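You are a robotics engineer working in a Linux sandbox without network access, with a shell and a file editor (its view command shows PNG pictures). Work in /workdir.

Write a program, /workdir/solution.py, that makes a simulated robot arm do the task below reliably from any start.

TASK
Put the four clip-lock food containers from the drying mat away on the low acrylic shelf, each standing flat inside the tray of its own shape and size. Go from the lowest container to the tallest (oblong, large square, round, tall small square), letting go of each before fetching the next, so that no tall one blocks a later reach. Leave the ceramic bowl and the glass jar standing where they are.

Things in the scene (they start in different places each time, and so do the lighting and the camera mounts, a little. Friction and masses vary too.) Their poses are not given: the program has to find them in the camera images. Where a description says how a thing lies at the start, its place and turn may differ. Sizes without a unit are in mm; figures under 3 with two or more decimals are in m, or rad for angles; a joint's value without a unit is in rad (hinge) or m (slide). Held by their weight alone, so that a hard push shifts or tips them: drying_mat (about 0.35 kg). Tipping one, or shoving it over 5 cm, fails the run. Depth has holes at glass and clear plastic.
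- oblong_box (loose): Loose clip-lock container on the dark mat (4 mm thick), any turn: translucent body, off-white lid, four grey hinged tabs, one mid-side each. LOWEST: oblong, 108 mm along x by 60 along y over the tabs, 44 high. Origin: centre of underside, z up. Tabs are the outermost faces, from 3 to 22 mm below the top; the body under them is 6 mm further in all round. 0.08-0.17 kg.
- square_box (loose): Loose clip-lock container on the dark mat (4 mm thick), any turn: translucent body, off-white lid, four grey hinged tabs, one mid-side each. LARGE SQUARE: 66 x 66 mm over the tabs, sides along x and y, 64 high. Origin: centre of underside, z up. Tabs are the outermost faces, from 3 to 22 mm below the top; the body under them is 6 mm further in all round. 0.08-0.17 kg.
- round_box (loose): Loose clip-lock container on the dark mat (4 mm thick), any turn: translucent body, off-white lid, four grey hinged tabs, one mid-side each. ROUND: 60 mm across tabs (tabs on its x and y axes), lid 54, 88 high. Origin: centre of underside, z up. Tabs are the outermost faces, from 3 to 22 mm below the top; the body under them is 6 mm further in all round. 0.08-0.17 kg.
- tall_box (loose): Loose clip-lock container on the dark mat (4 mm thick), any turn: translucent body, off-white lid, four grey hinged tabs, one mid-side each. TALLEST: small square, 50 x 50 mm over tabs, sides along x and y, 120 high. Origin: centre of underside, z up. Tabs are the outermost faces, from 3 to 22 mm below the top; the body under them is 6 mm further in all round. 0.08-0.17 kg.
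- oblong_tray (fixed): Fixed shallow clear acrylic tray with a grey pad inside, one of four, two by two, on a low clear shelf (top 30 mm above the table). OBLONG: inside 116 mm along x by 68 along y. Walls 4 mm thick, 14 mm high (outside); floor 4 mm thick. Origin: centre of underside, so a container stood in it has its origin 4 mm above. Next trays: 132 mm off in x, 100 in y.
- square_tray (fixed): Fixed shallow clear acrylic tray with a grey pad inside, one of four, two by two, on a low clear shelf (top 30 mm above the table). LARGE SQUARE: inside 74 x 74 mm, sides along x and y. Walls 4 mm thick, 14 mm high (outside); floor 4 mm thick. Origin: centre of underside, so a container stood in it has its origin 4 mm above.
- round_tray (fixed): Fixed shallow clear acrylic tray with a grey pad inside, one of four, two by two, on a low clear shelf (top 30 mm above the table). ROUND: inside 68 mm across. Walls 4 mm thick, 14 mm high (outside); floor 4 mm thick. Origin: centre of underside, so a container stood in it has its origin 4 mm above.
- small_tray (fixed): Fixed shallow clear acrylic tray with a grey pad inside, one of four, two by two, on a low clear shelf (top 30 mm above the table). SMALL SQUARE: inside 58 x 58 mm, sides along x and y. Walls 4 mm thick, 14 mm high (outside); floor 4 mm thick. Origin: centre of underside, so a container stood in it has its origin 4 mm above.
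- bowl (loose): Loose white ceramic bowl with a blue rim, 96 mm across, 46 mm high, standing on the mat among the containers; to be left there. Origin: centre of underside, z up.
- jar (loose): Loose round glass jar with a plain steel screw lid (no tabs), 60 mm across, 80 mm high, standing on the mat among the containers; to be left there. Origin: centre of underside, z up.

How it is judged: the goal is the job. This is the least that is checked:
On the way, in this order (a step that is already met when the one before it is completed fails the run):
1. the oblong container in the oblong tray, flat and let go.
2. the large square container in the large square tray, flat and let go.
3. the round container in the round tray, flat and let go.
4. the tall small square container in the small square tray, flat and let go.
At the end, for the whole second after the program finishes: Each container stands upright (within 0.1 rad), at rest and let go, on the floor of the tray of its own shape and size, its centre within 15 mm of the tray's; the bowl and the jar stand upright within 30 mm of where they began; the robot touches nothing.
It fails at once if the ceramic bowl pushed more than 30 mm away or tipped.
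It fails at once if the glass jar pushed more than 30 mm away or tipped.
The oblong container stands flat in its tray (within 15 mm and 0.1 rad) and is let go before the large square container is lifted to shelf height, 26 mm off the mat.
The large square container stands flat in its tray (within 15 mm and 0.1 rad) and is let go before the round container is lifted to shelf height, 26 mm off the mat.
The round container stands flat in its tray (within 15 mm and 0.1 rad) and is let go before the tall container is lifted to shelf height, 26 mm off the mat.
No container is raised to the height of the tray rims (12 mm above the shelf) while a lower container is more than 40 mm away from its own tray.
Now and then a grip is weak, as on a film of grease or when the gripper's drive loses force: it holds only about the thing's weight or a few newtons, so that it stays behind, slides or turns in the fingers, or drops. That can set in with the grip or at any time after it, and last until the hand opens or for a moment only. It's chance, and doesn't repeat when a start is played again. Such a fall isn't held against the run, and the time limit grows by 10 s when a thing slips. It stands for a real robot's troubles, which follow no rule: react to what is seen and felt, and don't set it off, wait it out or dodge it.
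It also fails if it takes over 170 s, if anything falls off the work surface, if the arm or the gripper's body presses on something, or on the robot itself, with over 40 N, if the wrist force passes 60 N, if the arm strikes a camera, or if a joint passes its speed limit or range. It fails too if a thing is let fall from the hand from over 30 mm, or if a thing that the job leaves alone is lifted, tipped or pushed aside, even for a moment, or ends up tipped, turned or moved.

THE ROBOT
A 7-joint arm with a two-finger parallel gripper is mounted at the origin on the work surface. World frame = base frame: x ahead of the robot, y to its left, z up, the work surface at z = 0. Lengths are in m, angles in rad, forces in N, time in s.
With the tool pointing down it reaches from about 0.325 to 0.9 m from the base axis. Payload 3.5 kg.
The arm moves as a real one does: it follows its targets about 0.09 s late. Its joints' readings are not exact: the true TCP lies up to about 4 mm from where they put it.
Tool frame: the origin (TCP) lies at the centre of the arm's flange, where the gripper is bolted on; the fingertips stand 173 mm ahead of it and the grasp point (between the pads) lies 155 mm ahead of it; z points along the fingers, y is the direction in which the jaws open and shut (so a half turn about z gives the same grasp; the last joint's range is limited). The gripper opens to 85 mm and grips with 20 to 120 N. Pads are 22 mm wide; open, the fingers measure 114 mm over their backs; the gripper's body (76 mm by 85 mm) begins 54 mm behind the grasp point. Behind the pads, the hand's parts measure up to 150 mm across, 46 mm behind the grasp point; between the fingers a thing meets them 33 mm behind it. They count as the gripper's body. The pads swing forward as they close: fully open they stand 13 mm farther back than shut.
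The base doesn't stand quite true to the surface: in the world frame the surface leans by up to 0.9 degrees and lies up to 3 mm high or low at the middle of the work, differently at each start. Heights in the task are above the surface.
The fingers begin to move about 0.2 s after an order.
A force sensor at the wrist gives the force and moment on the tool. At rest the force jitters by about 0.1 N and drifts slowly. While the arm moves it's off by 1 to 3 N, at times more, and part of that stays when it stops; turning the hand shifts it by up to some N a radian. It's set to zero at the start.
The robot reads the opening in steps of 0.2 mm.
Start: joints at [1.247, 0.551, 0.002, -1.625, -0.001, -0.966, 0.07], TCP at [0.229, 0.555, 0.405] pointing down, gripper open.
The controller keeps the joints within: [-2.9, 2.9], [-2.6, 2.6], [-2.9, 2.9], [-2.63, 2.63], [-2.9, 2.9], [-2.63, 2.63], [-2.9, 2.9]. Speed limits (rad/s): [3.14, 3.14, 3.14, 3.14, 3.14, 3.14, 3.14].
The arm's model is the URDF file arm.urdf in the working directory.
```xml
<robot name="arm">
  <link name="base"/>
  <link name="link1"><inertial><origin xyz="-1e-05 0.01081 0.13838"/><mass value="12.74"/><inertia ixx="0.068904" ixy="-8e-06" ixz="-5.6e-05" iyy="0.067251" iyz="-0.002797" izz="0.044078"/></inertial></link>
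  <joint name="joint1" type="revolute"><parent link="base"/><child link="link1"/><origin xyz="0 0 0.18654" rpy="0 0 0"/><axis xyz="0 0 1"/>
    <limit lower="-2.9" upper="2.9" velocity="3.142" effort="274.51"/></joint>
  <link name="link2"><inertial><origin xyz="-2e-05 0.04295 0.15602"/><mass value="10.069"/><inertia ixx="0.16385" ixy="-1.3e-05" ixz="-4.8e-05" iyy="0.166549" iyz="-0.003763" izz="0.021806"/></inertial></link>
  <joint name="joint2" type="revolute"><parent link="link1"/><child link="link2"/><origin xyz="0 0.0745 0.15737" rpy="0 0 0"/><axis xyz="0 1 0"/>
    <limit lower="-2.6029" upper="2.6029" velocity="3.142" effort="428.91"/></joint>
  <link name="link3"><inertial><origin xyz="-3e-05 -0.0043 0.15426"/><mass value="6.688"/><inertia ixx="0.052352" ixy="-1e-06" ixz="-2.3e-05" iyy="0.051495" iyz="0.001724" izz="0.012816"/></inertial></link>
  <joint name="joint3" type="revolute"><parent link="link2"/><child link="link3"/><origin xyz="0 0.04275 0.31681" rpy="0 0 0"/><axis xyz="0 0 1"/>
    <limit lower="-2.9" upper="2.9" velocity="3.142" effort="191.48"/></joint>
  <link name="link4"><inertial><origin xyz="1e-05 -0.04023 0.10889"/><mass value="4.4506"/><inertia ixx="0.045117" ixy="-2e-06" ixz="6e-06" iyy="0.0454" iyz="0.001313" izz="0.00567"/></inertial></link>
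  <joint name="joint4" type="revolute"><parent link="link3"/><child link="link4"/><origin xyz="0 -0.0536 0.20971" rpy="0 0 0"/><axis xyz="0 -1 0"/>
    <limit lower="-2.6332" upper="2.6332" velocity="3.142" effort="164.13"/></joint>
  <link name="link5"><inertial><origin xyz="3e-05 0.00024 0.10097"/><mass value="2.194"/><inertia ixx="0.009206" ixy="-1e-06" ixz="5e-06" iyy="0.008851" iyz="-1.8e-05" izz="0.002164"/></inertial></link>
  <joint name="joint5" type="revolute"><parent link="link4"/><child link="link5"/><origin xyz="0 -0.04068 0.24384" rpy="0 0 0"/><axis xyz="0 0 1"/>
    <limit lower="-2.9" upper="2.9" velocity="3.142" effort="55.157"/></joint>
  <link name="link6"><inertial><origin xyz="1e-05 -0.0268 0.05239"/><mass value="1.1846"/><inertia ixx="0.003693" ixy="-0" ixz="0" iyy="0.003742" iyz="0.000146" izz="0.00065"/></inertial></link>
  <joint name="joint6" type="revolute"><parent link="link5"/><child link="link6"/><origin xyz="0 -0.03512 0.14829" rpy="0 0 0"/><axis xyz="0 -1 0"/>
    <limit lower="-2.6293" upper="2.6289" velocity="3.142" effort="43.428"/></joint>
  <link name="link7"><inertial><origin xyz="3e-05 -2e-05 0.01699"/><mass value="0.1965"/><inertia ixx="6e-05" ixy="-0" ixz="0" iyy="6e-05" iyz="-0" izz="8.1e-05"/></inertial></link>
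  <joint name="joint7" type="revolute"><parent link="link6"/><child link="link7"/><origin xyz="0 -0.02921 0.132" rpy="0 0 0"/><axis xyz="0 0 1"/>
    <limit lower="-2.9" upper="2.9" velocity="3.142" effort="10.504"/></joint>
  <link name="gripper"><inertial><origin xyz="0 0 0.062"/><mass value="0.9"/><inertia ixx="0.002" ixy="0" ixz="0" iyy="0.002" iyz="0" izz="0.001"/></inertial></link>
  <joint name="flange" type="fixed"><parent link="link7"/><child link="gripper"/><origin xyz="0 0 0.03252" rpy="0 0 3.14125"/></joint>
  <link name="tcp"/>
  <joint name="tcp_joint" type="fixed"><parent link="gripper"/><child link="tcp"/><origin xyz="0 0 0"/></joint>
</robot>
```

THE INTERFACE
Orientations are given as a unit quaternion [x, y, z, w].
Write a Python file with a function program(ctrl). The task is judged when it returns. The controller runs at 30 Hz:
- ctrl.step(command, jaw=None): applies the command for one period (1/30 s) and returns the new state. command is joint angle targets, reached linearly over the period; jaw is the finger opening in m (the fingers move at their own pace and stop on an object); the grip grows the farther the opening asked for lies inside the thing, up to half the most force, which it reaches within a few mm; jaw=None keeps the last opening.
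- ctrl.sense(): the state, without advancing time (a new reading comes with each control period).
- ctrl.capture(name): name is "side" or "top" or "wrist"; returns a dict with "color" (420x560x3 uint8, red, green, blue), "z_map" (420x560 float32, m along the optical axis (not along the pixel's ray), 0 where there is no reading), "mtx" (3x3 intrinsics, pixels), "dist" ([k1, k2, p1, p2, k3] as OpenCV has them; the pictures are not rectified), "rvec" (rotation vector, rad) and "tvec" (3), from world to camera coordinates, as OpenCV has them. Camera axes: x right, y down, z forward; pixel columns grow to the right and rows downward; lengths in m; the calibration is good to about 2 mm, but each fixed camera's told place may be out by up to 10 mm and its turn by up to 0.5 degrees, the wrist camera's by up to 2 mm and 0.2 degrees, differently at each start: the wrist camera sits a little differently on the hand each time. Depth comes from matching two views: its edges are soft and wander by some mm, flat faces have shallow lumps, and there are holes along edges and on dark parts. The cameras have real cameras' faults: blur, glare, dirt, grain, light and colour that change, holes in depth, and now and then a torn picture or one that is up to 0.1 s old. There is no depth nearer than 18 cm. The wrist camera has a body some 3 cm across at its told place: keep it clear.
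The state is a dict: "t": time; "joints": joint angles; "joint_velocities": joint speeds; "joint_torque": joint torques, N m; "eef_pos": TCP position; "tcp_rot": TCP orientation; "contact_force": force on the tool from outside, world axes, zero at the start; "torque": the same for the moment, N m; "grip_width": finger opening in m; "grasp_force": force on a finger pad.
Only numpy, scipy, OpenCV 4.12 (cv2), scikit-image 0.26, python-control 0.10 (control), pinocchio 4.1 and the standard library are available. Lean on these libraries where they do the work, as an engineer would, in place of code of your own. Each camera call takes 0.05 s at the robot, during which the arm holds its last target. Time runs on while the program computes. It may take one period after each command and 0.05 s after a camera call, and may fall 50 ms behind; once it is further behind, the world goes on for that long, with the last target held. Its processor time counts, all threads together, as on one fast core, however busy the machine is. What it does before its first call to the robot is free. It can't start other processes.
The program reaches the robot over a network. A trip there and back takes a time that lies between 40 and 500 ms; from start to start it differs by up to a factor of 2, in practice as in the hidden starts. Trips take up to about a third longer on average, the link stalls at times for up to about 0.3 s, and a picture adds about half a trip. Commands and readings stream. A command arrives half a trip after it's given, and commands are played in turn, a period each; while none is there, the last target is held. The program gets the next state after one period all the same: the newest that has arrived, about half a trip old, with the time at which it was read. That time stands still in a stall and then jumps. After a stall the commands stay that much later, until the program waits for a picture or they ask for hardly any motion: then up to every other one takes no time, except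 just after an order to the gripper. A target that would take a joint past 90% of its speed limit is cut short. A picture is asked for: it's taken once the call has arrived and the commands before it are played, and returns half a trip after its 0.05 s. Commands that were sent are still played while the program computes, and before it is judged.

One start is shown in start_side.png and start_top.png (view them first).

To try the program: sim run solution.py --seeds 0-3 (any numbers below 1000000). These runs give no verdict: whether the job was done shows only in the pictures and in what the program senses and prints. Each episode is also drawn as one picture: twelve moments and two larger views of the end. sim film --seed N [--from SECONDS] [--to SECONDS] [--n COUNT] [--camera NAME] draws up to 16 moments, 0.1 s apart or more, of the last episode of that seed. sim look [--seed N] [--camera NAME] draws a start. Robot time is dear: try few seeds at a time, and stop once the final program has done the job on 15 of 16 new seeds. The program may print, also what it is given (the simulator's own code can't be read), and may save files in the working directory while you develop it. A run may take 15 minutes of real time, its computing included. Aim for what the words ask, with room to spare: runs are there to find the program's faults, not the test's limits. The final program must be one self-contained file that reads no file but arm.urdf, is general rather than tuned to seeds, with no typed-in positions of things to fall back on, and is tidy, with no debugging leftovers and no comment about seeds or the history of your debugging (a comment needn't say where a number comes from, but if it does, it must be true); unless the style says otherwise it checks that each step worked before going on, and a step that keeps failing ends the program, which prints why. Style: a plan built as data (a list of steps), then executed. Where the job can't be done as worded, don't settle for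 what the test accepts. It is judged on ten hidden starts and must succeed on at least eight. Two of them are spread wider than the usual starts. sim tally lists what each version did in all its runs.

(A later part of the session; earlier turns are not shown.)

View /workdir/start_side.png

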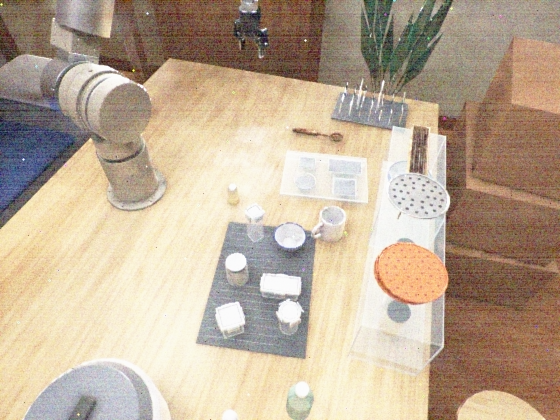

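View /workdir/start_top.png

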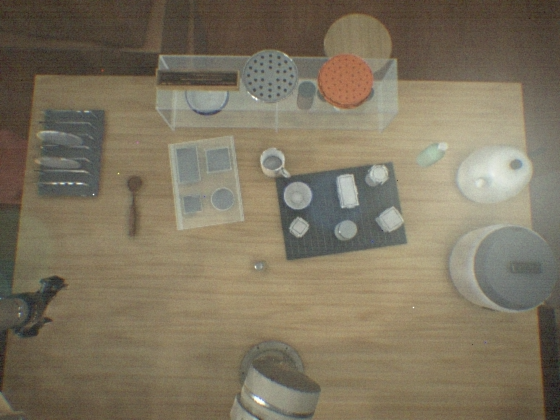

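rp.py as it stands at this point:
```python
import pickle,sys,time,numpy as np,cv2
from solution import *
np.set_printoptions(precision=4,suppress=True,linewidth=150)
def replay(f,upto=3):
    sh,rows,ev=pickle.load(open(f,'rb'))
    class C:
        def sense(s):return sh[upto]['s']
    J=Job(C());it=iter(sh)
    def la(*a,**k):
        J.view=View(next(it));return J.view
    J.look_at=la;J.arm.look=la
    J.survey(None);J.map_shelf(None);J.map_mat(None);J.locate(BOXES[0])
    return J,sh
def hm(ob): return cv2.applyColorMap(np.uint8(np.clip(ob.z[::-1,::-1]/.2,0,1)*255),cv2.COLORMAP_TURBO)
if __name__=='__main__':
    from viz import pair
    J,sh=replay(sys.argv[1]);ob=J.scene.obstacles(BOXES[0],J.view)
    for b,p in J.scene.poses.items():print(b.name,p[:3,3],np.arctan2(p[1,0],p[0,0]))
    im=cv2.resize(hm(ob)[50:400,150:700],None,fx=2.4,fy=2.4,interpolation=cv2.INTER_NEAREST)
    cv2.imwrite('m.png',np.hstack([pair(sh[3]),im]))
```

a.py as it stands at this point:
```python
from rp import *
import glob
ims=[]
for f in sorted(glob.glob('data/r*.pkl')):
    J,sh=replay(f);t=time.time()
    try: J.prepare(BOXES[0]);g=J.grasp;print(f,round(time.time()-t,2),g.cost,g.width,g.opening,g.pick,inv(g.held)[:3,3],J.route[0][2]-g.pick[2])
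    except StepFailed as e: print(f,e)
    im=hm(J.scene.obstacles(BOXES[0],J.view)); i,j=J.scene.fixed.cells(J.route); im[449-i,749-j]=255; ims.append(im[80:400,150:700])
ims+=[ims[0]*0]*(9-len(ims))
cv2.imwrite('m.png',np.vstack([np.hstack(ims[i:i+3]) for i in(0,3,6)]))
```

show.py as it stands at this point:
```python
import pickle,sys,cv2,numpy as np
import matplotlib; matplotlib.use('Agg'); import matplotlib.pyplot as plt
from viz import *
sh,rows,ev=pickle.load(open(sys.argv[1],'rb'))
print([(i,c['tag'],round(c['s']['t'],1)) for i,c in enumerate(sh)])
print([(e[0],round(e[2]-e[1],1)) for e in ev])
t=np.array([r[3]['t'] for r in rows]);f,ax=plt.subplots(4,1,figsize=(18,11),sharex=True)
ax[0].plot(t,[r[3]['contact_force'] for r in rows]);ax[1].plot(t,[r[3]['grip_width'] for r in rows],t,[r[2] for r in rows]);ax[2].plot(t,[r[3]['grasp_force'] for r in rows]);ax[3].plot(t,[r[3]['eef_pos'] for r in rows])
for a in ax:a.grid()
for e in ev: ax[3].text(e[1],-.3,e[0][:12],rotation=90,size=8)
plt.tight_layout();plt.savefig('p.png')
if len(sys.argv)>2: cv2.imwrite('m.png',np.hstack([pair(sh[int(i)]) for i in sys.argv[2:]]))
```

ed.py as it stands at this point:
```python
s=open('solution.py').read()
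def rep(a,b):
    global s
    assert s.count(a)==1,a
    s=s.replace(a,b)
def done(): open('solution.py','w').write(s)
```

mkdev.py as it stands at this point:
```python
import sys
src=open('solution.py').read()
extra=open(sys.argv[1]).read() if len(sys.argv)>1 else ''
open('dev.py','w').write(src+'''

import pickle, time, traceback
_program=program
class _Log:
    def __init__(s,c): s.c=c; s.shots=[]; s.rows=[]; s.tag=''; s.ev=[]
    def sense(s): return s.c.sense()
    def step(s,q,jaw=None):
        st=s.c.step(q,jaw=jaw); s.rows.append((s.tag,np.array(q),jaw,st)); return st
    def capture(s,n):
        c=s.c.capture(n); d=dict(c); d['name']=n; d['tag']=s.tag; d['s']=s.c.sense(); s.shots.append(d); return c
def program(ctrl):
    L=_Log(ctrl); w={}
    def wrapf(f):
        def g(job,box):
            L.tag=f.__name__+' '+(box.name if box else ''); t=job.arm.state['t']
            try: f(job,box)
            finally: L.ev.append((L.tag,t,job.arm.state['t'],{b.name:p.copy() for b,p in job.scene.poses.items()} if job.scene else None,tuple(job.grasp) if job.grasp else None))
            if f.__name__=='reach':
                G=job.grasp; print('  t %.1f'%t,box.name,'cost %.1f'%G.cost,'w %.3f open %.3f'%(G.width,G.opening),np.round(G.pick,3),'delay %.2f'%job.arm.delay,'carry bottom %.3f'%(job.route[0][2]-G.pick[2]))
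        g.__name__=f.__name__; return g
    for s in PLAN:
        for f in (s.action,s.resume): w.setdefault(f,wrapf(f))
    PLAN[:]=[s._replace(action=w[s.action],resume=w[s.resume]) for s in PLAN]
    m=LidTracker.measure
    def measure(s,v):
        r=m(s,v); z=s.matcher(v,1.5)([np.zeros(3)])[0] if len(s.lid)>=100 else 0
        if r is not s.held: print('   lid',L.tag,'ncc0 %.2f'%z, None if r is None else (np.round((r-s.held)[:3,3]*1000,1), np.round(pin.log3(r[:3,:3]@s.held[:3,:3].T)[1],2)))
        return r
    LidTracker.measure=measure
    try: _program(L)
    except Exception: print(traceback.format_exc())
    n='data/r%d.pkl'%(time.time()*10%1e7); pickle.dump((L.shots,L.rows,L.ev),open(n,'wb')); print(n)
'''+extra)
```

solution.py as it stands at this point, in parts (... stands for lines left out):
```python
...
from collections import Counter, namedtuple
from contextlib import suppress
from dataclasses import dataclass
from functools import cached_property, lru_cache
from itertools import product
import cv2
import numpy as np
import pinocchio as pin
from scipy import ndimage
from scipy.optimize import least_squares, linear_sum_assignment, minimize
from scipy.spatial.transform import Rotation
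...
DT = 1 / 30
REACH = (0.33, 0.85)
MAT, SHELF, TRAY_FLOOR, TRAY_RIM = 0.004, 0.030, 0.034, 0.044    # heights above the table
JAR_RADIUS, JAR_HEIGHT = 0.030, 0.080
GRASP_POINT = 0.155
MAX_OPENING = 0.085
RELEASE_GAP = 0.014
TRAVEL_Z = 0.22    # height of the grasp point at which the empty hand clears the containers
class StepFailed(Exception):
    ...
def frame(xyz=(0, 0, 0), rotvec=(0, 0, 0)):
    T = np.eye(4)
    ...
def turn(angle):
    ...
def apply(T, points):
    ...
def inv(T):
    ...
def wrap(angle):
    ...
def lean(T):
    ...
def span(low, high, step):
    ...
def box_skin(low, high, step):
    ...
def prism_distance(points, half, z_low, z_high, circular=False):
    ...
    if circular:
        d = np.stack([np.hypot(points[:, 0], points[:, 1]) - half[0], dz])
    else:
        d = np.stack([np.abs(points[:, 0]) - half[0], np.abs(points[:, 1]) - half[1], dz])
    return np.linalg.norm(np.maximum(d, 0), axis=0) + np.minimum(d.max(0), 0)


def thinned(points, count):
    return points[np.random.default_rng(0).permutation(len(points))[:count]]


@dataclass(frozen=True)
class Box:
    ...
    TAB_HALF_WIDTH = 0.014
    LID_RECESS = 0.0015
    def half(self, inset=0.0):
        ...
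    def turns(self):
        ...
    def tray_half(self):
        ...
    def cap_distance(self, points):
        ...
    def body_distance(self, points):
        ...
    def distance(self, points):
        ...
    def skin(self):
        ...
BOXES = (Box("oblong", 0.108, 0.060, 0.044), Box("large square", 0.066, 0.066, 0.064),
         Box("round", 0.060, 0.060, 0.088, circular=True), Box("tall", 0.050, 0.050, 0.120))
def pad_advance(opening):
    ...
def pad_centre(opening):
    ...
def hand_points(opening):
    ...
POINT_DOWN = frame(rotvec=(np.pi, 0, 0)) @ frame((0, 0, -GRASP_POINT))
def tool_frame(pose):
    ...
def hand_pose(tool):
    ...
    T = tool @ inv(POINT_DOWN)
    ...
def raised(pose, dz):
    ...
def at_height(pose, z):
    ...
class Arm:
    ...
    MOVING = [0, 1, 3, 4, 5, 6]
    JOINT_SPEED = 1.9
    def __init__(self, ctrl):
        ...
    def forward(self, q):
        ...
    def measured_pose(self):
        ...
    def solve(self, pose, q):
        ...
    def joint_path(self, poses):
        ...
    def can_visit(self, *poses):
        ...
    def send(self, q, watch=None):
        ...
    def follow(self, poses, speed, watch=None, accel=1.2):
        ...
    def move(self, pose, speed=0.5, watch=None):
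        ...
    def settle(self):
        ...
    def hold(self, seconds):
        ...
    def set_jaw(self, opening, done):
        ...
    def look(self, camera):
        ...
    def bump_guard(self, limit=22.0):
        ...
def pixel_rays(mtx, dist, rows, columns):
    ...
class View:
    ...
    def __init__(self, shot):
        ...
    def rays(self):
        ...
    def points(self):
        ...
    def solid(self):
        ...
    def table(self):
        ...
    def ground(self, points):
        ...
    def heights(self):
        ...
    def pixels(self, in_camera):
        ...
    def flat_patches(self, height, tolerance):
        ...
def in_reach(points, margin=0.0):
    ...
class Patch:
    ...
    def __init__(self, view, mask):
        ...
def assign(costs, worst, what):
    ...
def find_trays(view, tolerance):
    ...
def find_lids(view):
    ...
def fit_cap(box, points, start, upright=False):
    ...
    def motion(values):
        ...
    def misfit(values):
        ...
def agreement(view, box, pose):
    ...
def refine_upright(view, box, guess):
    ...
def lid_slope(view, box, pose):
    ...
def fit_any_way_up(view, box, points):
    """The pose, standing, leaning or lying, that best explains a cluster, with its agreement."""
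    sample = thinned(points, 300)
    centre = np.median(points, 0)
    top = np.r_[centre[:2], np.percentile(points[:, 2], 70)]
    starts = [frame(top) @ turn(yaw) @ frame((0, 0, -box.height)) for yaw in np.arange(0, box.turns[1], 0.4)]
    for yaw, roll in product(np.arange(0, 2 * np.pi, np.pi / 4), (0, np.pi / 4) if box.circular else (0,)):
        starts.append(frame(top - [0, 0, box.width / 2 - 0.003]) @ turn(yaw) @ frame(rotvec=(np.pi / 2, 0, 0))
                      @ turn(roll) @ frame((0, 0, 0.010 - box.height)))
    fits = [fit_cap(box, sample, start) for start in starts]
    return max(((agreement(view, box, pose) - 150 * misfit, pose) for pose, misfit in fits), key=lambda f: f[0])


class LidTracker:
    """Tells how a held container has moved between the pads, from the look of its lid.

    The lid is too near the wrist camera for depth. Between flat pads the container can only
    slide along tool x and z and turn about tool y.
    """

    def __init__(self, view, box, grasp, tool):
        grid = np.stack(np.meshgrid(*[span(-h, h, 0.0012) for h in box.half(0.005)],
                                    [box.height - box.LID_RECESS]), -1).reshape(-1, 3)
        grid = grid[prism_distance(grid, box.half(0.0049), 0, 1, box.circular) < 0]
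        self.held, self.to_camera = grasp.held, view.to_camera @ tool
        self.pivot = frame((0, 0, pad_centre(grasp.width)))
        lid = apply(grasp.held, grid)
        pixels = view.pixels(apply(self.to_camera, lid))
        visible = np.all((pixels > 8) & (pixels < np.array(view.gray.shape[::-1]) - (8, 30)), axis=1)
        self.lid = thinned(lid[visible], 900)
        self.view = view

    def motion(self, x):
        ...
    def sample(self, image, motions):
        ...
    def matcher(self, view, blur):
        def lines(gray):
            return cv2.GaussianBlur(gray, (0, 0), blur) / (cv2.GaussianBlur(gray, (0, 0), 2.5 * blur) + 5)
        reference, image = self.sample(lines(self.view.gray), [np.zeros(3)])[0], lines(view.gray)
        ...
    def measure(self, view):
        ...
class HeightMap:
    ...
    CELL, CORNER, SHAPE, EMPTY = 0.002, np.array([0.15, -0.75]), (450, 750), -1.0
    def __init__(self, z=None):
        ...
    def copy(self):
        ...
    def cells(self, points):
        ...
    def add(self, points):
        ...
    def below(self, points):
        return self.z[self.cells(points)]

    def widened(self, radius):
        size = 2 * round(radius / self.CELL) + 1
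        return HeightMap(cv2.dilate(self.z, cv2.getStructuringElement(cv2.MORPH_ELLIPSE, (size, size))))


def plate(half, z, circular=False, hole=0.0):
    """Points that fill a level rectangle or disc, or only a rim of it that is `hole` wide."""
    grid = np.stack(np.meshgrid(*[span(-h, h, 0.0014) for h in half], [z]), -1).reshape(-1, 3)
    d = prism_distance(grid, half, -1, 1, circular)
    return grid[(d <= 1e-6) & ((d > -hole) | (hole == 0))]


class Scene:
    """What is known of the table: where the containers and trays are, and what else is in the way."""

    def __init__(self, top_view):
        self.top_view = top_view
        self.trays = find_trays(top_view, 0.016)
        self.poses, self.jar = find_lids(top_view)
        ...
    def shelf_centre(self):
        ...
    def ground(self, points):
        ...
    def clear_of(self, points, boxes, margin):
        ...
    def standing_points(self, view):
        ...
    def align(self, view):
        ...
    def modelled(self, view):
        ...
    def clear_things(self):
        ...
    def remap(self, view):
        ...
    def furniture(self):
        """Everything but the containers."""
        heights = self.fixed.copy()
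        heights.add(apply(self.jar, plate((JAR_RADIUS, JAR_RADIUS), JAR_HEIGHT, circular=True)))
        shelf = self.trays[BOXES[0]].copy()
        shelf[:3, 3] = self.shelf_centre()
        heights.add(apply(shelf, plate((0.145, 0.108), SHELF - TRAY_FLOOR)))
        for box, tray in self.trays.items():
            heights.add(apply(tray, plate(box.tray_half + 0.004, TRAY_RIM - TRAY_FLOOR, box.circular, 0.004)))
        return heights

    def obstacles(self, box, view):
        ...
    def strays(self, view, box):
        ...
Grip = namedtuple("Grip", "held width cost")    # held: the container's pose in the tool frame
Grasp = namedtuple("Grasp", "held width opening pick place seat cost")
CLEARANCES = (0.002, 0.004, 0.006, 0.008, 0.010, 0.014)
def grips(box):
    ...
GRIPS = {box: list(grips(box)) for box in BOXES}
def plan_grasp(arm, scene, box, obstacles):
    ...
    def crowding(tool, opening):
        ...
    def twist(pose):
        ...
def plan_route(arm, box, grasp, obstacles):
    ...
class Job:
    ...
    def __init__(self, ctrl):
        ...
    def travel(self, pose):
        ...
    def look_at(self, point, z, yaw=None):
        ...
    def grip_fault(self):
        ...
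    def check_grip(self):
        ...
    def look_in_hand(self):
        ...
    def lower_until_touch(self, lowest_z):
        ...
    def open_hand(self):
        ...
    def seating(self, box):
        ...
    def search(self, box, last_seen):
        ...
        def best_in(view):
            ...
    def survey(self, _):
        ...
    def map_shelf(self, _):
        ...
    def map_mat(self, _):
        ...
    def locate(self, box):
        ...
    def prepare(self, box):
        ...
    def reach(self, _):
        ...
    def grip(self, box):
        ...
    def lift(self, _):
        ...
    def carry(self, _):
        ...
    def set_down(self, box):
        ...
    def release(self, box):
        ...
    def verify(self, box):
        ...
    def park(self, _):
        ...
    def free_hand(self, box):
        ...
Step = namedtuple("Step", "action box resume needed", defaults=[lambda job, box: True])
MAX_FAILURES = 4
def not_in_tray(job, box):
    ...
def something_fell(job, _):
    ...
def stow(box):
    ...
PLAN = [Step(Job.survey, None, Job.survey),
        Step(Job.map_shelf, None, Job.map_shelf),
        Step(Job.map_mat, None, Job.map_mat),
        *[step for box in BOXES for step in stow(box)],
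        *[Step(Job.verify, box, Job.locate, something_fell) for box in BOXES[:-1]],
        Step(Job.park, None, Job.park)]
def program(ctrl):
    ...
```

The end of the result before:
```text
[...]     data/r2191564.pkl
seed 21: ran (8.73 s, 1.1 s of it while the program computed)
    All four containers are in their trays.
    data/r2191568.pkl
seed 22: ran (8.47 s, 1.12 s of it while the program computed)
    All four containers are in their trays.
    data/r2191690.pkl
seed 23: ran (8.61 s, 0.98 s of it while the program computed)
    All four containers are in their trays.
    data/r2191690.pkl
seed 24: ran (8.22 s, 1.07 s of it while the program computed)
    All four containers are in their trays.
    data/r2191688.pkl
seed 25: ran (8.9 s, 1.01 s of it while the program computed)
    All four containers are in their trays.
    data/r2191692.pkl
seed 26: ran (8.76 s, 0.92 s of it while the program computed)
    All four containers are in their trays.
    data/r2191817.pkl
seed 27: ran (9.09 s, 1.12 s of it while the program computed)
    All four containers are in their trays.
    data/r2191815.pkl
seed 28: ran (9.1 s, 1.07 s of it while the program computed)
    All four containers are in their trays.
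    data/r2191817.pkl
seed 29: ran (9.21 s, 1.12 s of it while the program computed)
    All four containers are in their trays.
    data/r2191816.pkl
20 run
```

```bash
cd /workdir; sed -i "s|n='data/r%d.pkl'%(time.time()\*10%1e7)|n='data/r%d.pkl'%(time.time()*1000%1e9)|" mkdev.py; cat > a.py <<'E'
from rp import *
import solution as S,glob
log=[]
A=S.assign
def assign(c,w,what):
    r=A(c,w,what);c=np.array(c);log.append('%.0f/%.0f'%(1e3*c[range(len(r)),r].max(),w*1e3))
    if len(r)==5: log.append('swap %.0f'%(1e3*(c[2,r[4]]+c[4,r[2]]-c[2,r[2]]-c[4,r[4]])))
    return r
S.assign=assign
G=S.agreement
def ag(*a): r=G(*a);log.append('%.2f'%r);return r
S.agreement=ag
ims=[]
for f in sorted(glob.glob('data/r2191*.pkl')):
    log.clear();J,sh=replay(f);o=[]
    ims.append(sh[2]['color'][::2,::2,::-1]);ims.append(cv2.resize(hm(J.scene.obstacles(BOXES[0],J.view))[50:400,200:667],(280,210)))
    for b in BOXES:
        try: J.prepare(b);g=J.grasp;o.append('%.0f(w%.0f t%.0f)'%(g.cost,g.width*1e3,np.degrees(np.hypot(*g.pick[3:5]))))
        except StepFailed as e: o.append('FAIL')
        J.scene.poses[b]=J.scene.trays[b]; J.scene.standing_points=lambda v:np.zeros((0,3))
    print(f[-8:-4],*log,'|',*o,'shelf',J.scene.shelf_centre()[:2], 'delay %.2f'%J.arm.delay)
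ims+=[ims[0]*0]*(36-len(ims))
cv2.imwrite('m.png',np.vstack([np.hstack(ims[i:i+6]) for i in range(0,36,6)]))
E
python a.py
```

View /workdir/m.png

```text
1312 7/16 11/30 swap 18 3/8 0.86 0.78 0.65 0.70 0.85 | 17(w60 t0) 16(w66 t0) 16(w60 t0) 16(w50 t0) shelf [0.4657 0.2921] delay 0.40
1313 6/16 9/30 swap 20 3/8 0.85 0.84 0.72 0.74 0.89 | 16(w60 t0) 16(w66 t0) 16(w60 t0) 16(w50 t0) shelf [0.4365 0.316 ] delay 0.40
1316 6/16 11/30 swap 20 3/8 0.84 0.84 0.75 0.76 0.86 | 19(w60 t0) 16(w66 t0) 16(w60 t0) 16(w50 t0) shelf [0.472  0.2171] delay 0.40
1439 6/16 12/30 swap 19 3/8 0.85 0.79 0.76 0.80 0.86 | 17(w60 t0) 16(w66 t0) 16(w60 t0) 16(w50 t0) shelf [0.5881 0.1542] delay 0.40
1440 5/16 10/30 swap 21 3/8 0.87 0.85 0.66 0.79 0.87 | 28(w54 t25) 16(w66 t0) 16(w60 t0) 15(w50 t0) shelf [0.5607 0.1916] delay 0.40
1444 7/16 15/30 swap 20 3/8 0.83 0.81 0.75 0.73 0.88 | 16(w60 t0) 16(w66 t0) 16(w60 t0) 16(w50 t0) shelf [0.5404 0.2805] delay 0.40
1564 5/16 14/30 swap 24 3/8 0.82 0.85 0.70 0.82 0.87 | 22(w60 t12) 16(w66 t0) 16(w60 t0) 16(w50 t0) shelf [0.5188 0.1296] delay 0.40
1566 7/16 10/30 swap 26 3/8 0.83 0.81 0.79 0.77 0.88 | 17(w60 t0) 16(w66 t0) 17(w60 t0) 16(w50 t0) shelf [0.5435 0.2549] delay 0.40
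1568 7/16 11/30 swap 22 3/8 0.83 0.80 0.77 0.77 0.90 | 17(w60 t0) 16(w66 t0) 16(w60 t0) 16(w50 t0) shelf [0.5305 0.3309] delay 0.40
1688 6/16 12/30 swap 18 2/8 0.82 0.75 0.70 0.74 0.87 | 17(w60 t0) 16(w66 t0) 16(w60 t0) 16(w50 t0) shelf [0.4364 0.2854] delay 0.40
1690 4/16 9/30 swap 20 3/8 0.85 0.83 0.74 0.74 0.86 | 24(w54 t12) 16(w66 t0) 16(w60 t0) 16(w50 t0) shelf [0.4003 0.3401] delay 0.40
1692 5/16 13/30 swap 21 2/8 0.85 0.81 0.74 0.72 0.88 | 18(w60 t12) 17(w66 t12) 16(w60 t0) 16(w50 t0) shelf [0.541 0.129] delay 0.40
1815 5/16 11/30 swap 21 3/8 0.85 0.80 0.73 0.71 0.88 | 20(w60 t0) 16(w66 t0) 16(w60 t0) 17(w50 t0) shelf [0.6008 0.1985] delay 0.40
1816 7/16 10/30 swap 18 3/8 0.83 0.82 0.74 0.77 0.88 | 17(w60 t0) 16(w66 t0) 16(w60 t0) 16(w50 t0) shelf [0.511  0.1503] delay 0.40
1817 8/16 17/30 swap 12 3/8 0.83 0.83 0.74 0.77 0.88 | 17(w60 t0) 18(w66 t0) 16(w60 t0) 16(w50 t0) shelf [0.4614 0.3319] delay 0.40
```

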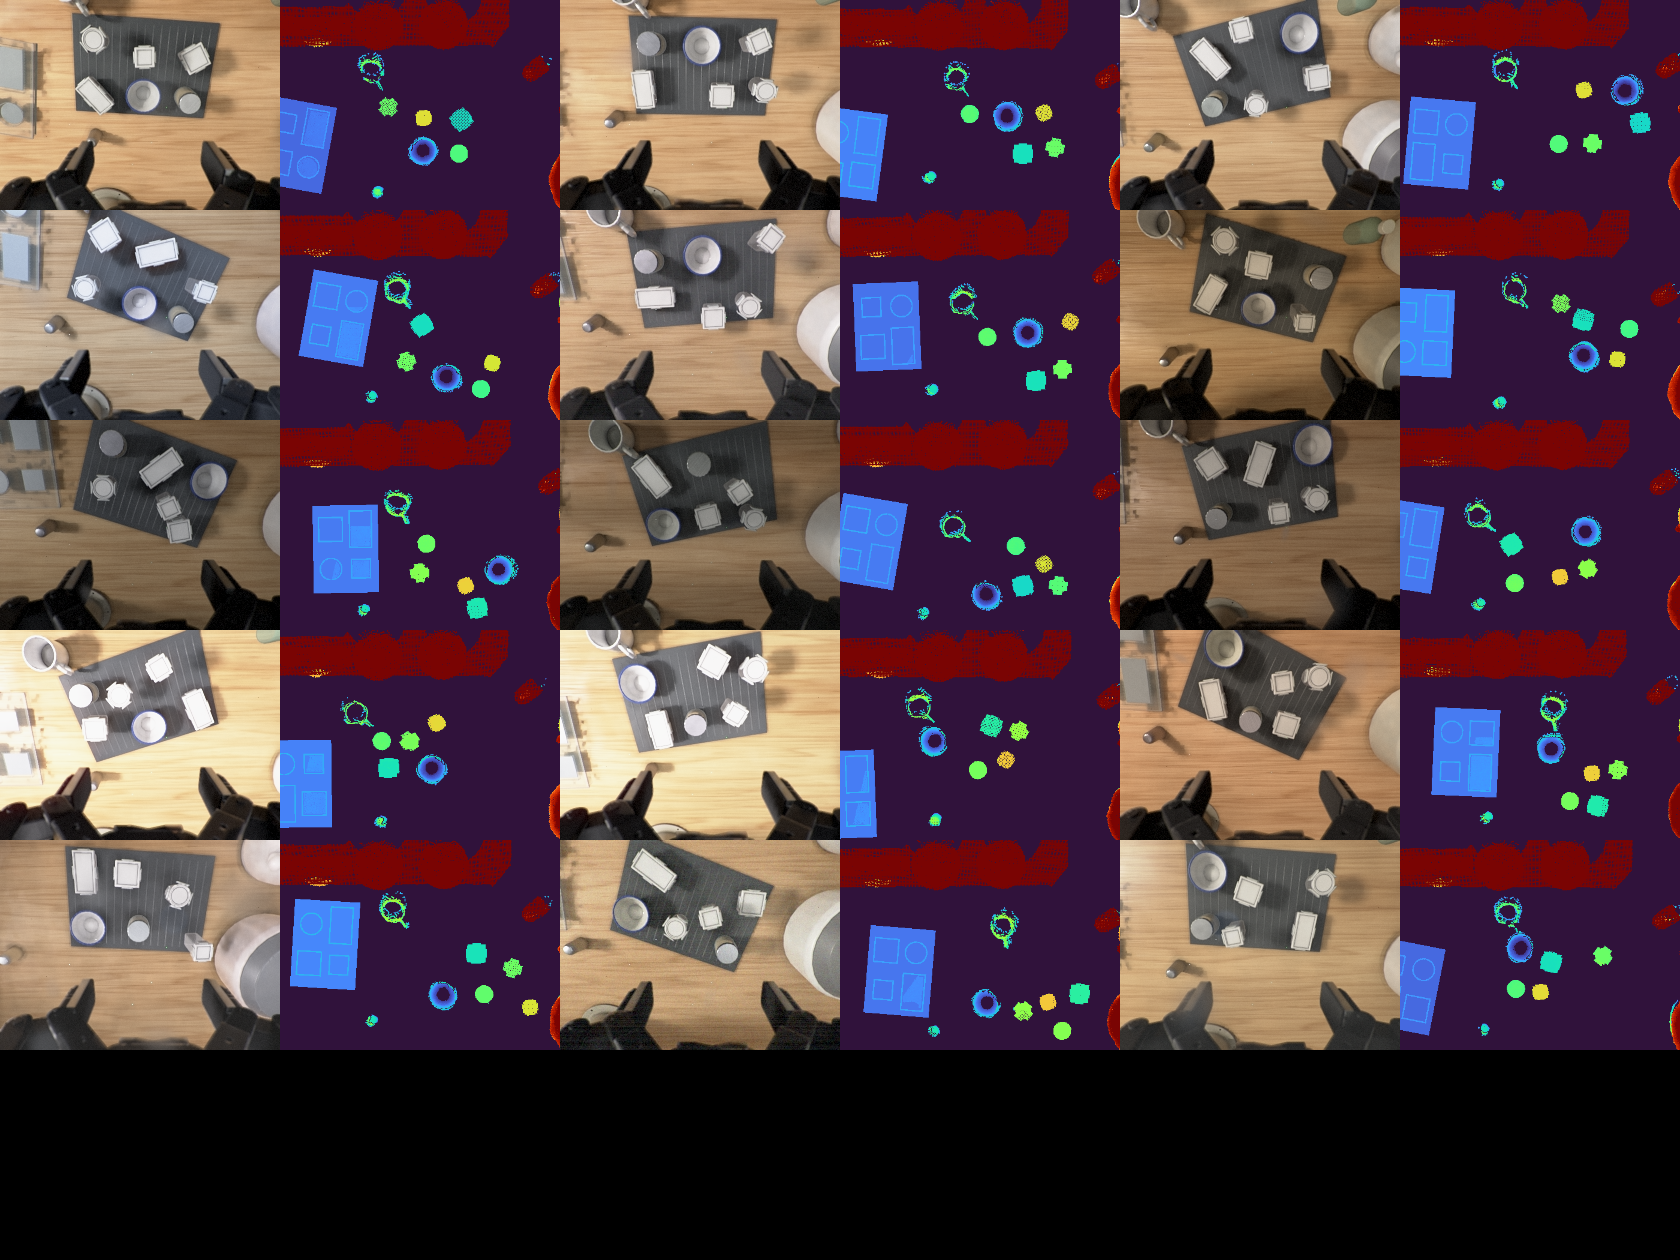

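```bash
cd /workdir; cat > inj_drop.py <<'E'

_step=_Log.step; _n=Counter()
_when={'carry large square':52,'carry tall':60}
def _s(s,q,jaw=None):
    _n[s.tag]+=1
    if s.tag in _when and 0<=_n[s.tag]-_when[s.tag]<6: jaw+=0.026
    return _step(s,q,jaw)
_Log.step=_s
_f=fit_any_way_up
def fit_any_way_up(v,b,p):
    r=_f(v,b,p); print('    fit',b.name,len(p),'%.2f'%r[0],np.round(r[1][:3,3],3),'lean %.2f'%lean(r[1])); return r
E
python mkdev.py inj_drop.py; sim run dev.py --seeds 5
```

```text
seed 5: ran (107.13 s, 5.76 s of it while the program computed)
  peaks (forces smoothed over 0.04 s; joint_speed as a share of its limit): {'wrist_N': 12.05, 'joint_speed': 0.52}
  printed:
      t 7.7 oblong cost 28.3 w 0.054 open 0.072 [ 0.522 -0.337  0.029  0.209  0.01  -1.524] delay 0.40 carry bottom 0.125
    The oblong container is in its tray: 1.2 mm off centre, -0.4 mm high, leaning 0.008 rad.
      t 29.8 large square cost 15.5 w 0.066 open 0.084 [ 0.411 -0.19   0.042  0.    -0.    -1.172] delay 0.41 carry bottom 0.115
    At 38.4 s, carry (large square) failed: it slipped out of the hand.
        fit large square 2021 0.76 [ 0.365  0.039 -0.001] lean 0.10
        fit large square 189 0.27 [0.281 0.022 0.03 ] lean 1.55
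        fit large square 4920 0.74 [0.366 0.036 0.001] lean 0.10
      t 44.5 large square cost 16.7 w 0.066 open 0.084 [ 0.361  0.037  0.044  0.146  0.056 -0.733] delay 0.40 carry bottom 0.112
       lid set_down large square ncc0 0.52 None
       lid set_down large square ncc0 0.51 None
       lid set_down large square ncc0 0.52 None
    The large square container is in its tray: 1.3 mm off centre, +0.0 mm high, leaning 0.001 rad.
      t 65.8 round cost 15.6 w 0.060 open 0.078 [ 0.434 -0.293  0.066  0.     0.    -0.295] delay 0.42 carry bottom 0.072
    The round container is in its tray: 1.7 mm off centre, +0.7 mm high, leaning 0.003 rad.
      t 85.0 tall cost 15.6 w 0.050 open 0.068 [ 0.533 -0.054  0.104  0.     0.    -0.795] delay 0.41 carry bottom 0.068
    At 93.5 s, set_down (tall) failed: it slipped out of the hand.
        fit tall 2394 0.74 [0.579 0.269 0.034] lean 0.01
        fit tall 5225 0.76 [0.579 0.269 0.034] lean 0.02
    The tall container is in its tray: 8.7 mm off centre, +0.8 mm high, leaning 0.014 rad.
    The oblong container is in its tray: 1.2 mm off centre, -0.3 mm high, leaning 0.004 rad.
    The large square container is in its tray: 1.2 mm off centre, +0.1 mm high, leaning 0.001 rad.
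    The round container is in its tray: 3.1 mm off centre, +0.7 mm high, leaning 0.006 rad.
    All four containers are in their trays.
    data/r219335289.pkl
seed 5 drawn, picture: /workdir/pics/film_29_5.png
1 run
```

```bash
cd /workdir; python show.py data/r219335289.pkl | head -1; python - <<'E'
import pickle,cv2,numpy as np
sh,_,_=pickle.load(open('data/r219335289.pkl','rb'))
ims=[c['color'][...,::-1] for c in sh[4:20]]
cv2.imwrite('m.png',cv2.resize(np.vstack([np.hstack(ims[i:i+4]) for i in range(0,16,4)]),None,fx=.8,fy=.8))
E
```

View /workdir/m.png

```text
[(0, 'survey ', 0.3), (1, 'map_shelf ', 2.5), (2, 'map_mat ', 5.2), (3, 'locate oblong', 7.7), (4, 'grip oblong', 12.9), (5, 'lift oblong', 13.7), (6, 'set_down oblong', 18.8), (7, 'set_down oblong', 20.3), (8, 'verify oblong', 27.2), (9, 'locate large square', 29.8), (10, 'grip large square', 34.8), (11, 'lift large square', 35.6), (12, 'locate large square', 42.0), (13, 'locate large square', 44.5), (14, 'grip large square', 49.1), (15, 'lift large square', 50.0), (16, 'set_down large square', 53.1), (17, 'set_down large square', 53.8), (18, 'set_down large square', 55.1), (19, 'set_down large square', 55.8), (20, 'verify large square', 63.0), (21, 'locate round', 65.8), (22, 'grip round', 70.4), (23, 'lift round', 71.2), (24, 'set_down round', 75.3), (25, 'set_down round', 76.6), (26, 'verify round', 82.8), (27, 'locate tall', 85.0), (28, 'grip tall', 89.9), (29, 'lift tall', 90.8), (30, 'set_down tall', 93.5), (31, 'locate tall', 96.4), (32, 'locate tall', 98.2), (33, 'verify tall', 99.6), (34, 'verify oblong', 101.3), (35, 'verify large square', 103.0), (36, 'verify round', 104.7)]
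```

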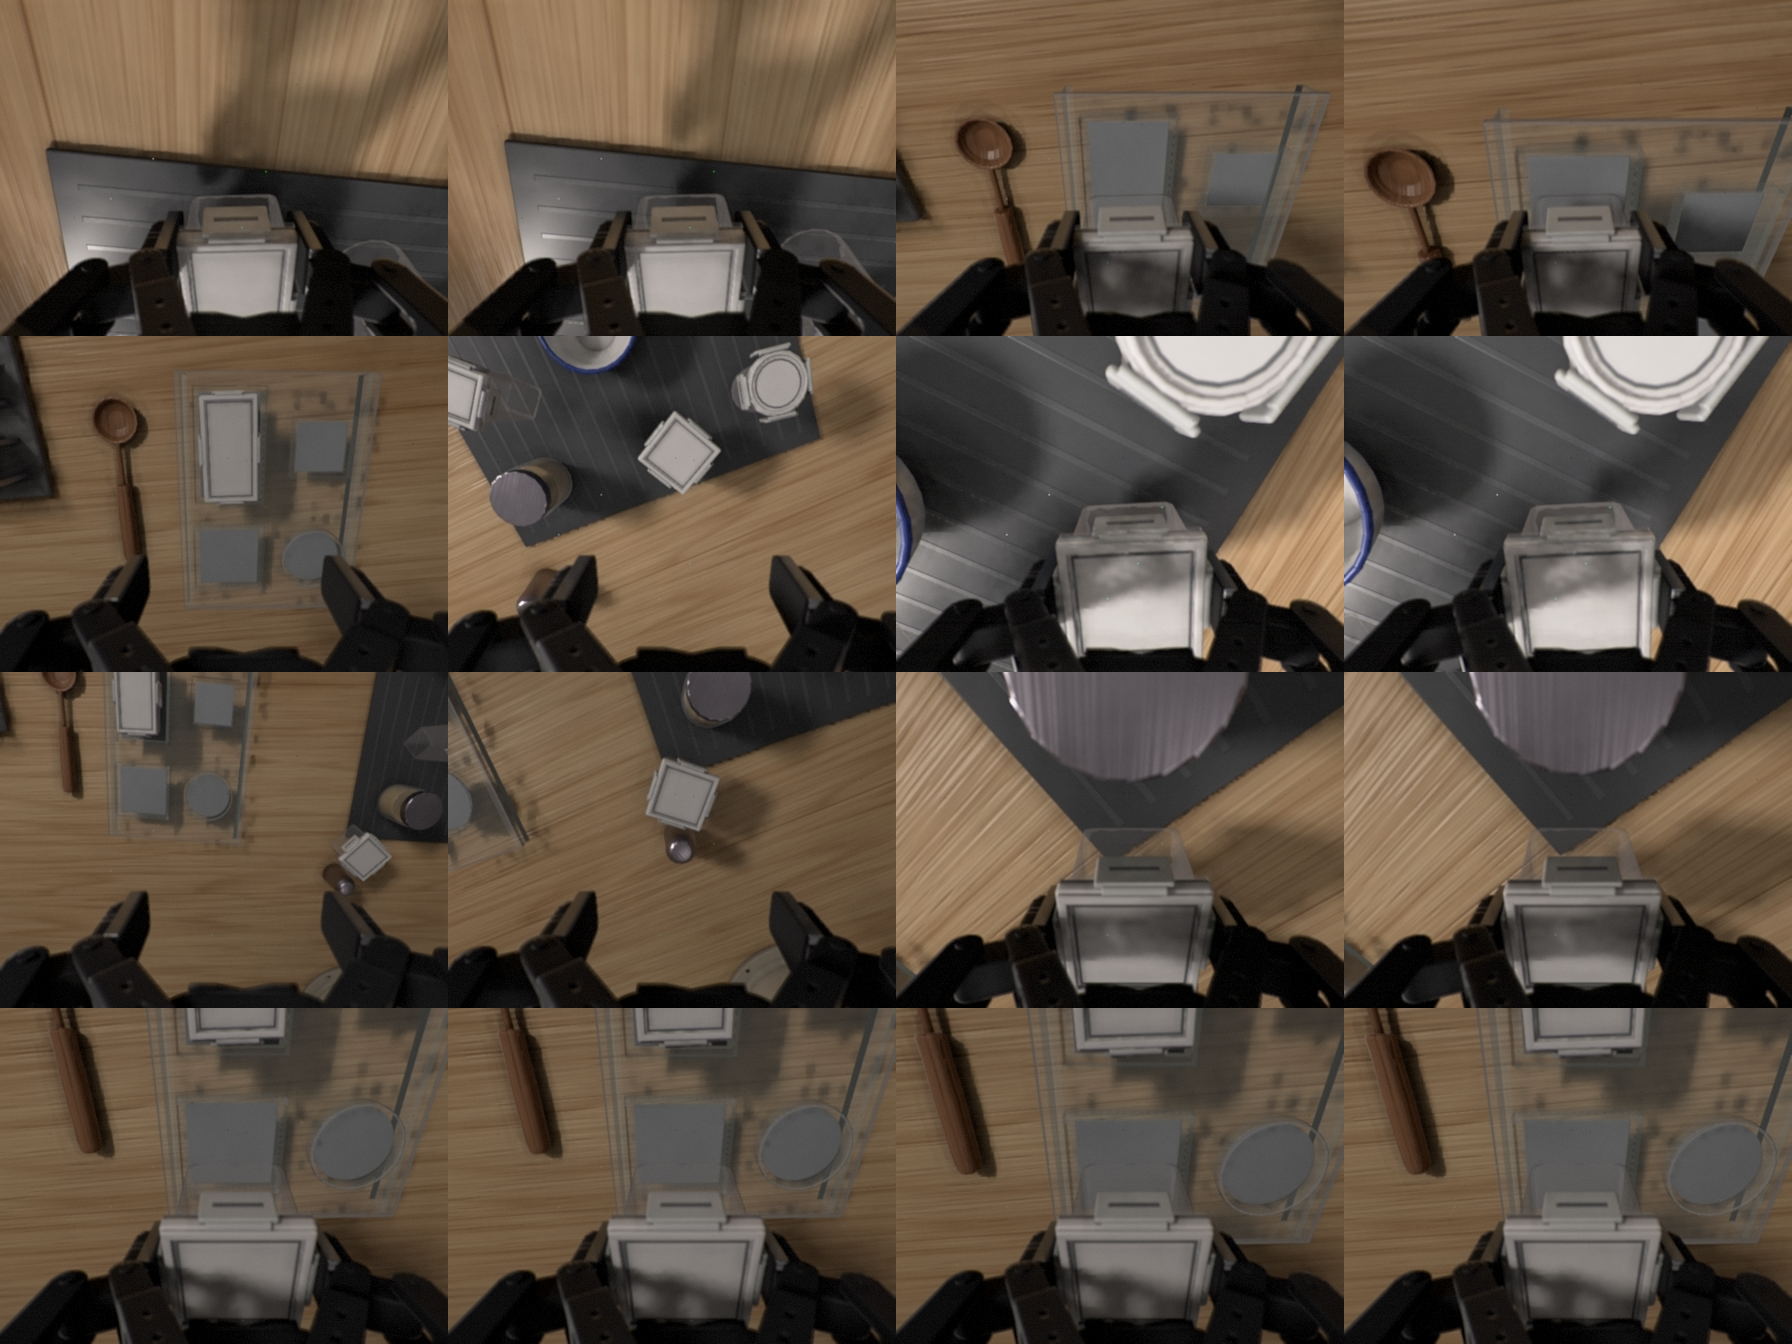

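```bash
cd /workdir; cat > tr.py <<'E'
from rp import *
import glob
out=[]
for f in sys.argv[1:]:
    sh,rows,ev=pickle.load(open(f,'rb'))
    class C:
        def sense(s):return sh[0]['s']
    arm=Arm(C());o=[]
    for c in sh:
        tag,_,name=c['tag'].partition(' ')
        if tag=='grip':
            box=[b for b in BOXES if b.name==name][0]
            g=[e[4] for e in ev if e[0]==c['tag'] and e[2]>=c['s']['t']-.01][0]
            g=Grasp(*g) if len(g)==7 else Grasp(g[0],box.width,*g[1:])
            T=LidTracker(View(c),box,g,arm.forward(c['s']['joints']))
        elif tag in('lift','set_down'):
            v=View(c);r=T.measure(v)
            o.append('%.2f'%T.matcher(v,1.5)([np.zeros(3)])[0]+('' if r is T.held else 'NONE' if r is None else str(((r-T.held)[:3,3]*1e3).round(0))+'%.2f'%pin.log3(r[:3,:3]@T.held[:3,:3].T)[1]))
    print(f,*o)
E
F="data/r218[678]*.pkl data/r219335289.pkl"; python tr.py $F
python - <<'E'
from ed import *
rep('''            return cv2.GaussianBlur(gray, (0, 0), blur) / (cv2.GaussianBlur(gray, (0, 0), 2.5 * blur) + 5)
''','''            smooth = cv2.GaussianBlur(gray, (0, 0), 1.0)
            filled = cv2.morphologyEx(smooth, cv2.MORPH_CLOSE, np.ones((9, 9), np.uint8))
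            return cv2.GaussianBlur(np.minimum((filled - smooth) / (filled + 5), 0.25), (0, 0), blur)

''')
rep('''        grid = np.stack(np.meshgrid(*[span(-h, h, 0.0012) for h in box.half(0.005)],
                                    [box.height - box.LID_RECESS]), -1).reshape(-1, 3)
        grid = grid[prism_distance(grid, box.half(0.0049), 0, 1, box.circular) < 0]
''','''        grid = plate(box.half(0.005), box.height - box.LID_RECESS, box.circular, rim=0.011)
''')
rep("from the look of its lid.","from the dark groove round its lid.")
import ed
a=ed.s.index('def plate(');b=ed.s.index('class Scene:')
ed.s=ed.s[:a]+ed.s[b:]
rep('''def thinned(''','''def plate(half, z, circular=False, rim=np.inf):
    """Points that fill a level rectangle or disc, or only a rim of it."""
    grid = np.stack(np.meshgrid(*[span(-h, h, 0.0014) for h in half], [z]), -1).reshape(-1, 3)
    d = prism_distance(grid, half, -1, 1, circular)
    return grid[(d <= 1e-6) & (d > -rim)]


def thinned(''')
rep("box.circular, 0.004)","box.circular, rim=0.004)")
done()
E
python tr.py $F
```

```text
data/r2186483.pkl 0.98 0.72 0.99 0.76 0.99 0.69
data/r2187174.pkl
data/r2187640.pkl 1.00 0.87 0.99 0.74 0.99 0.58 0.99 0.70
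data/r2187685.pkl 1.00 0.83 0.99 0.65 0.99 0.80 0.98 0.74
data/r2187733.pkl 1.00 0.64 1.00 0.78 0.98 0.82 1.00 0.78
data/r2187878.pkl 0.97 0.76 0.99 0.73 0.99 0.91 0.99 0.71
data/r2188647.pkl 1.00 0.71 1.00 0.75 0.99 0.77 0.99 0.65
data/r219335289.pkl 1.00 0.72 0.72 0.99 1.00 0.57 0.56 0.58 0.58 0.98 0.60 0.60 1.00 0.02NONE
data/r2186483.pkl 0.99 0.86 0.99 0.87 0.99 0.83
data/r2187174.pkl
data/r2187640.pkl 1.00 0.95 0.99 0.90 1.00 0.71 0.99 0.86
data/r2187685.pkl 1.00 0.92 0.99 0.82 0.99 0.80 0.98 0.85
data/r2187733.pkl 0.99 0.86 1.00 0.78 0.99 0.91 1.00 0.89
data/r2187878.pkl 0.99 0.82 0.99 0.88 0.99 0.94 0.98 0.85
data/r2188647.pkl 0.99 0.84 1.00 0.84 0.99 0.84 0.99 0.80
data/r219335289.pkl 1.00 0.73 0.74[4. 0. 3.]0.08 0.99 0.99 0.74 0.74 0.75 0.75 0.99 0.66 0.65 1.00 0.04NONE
```

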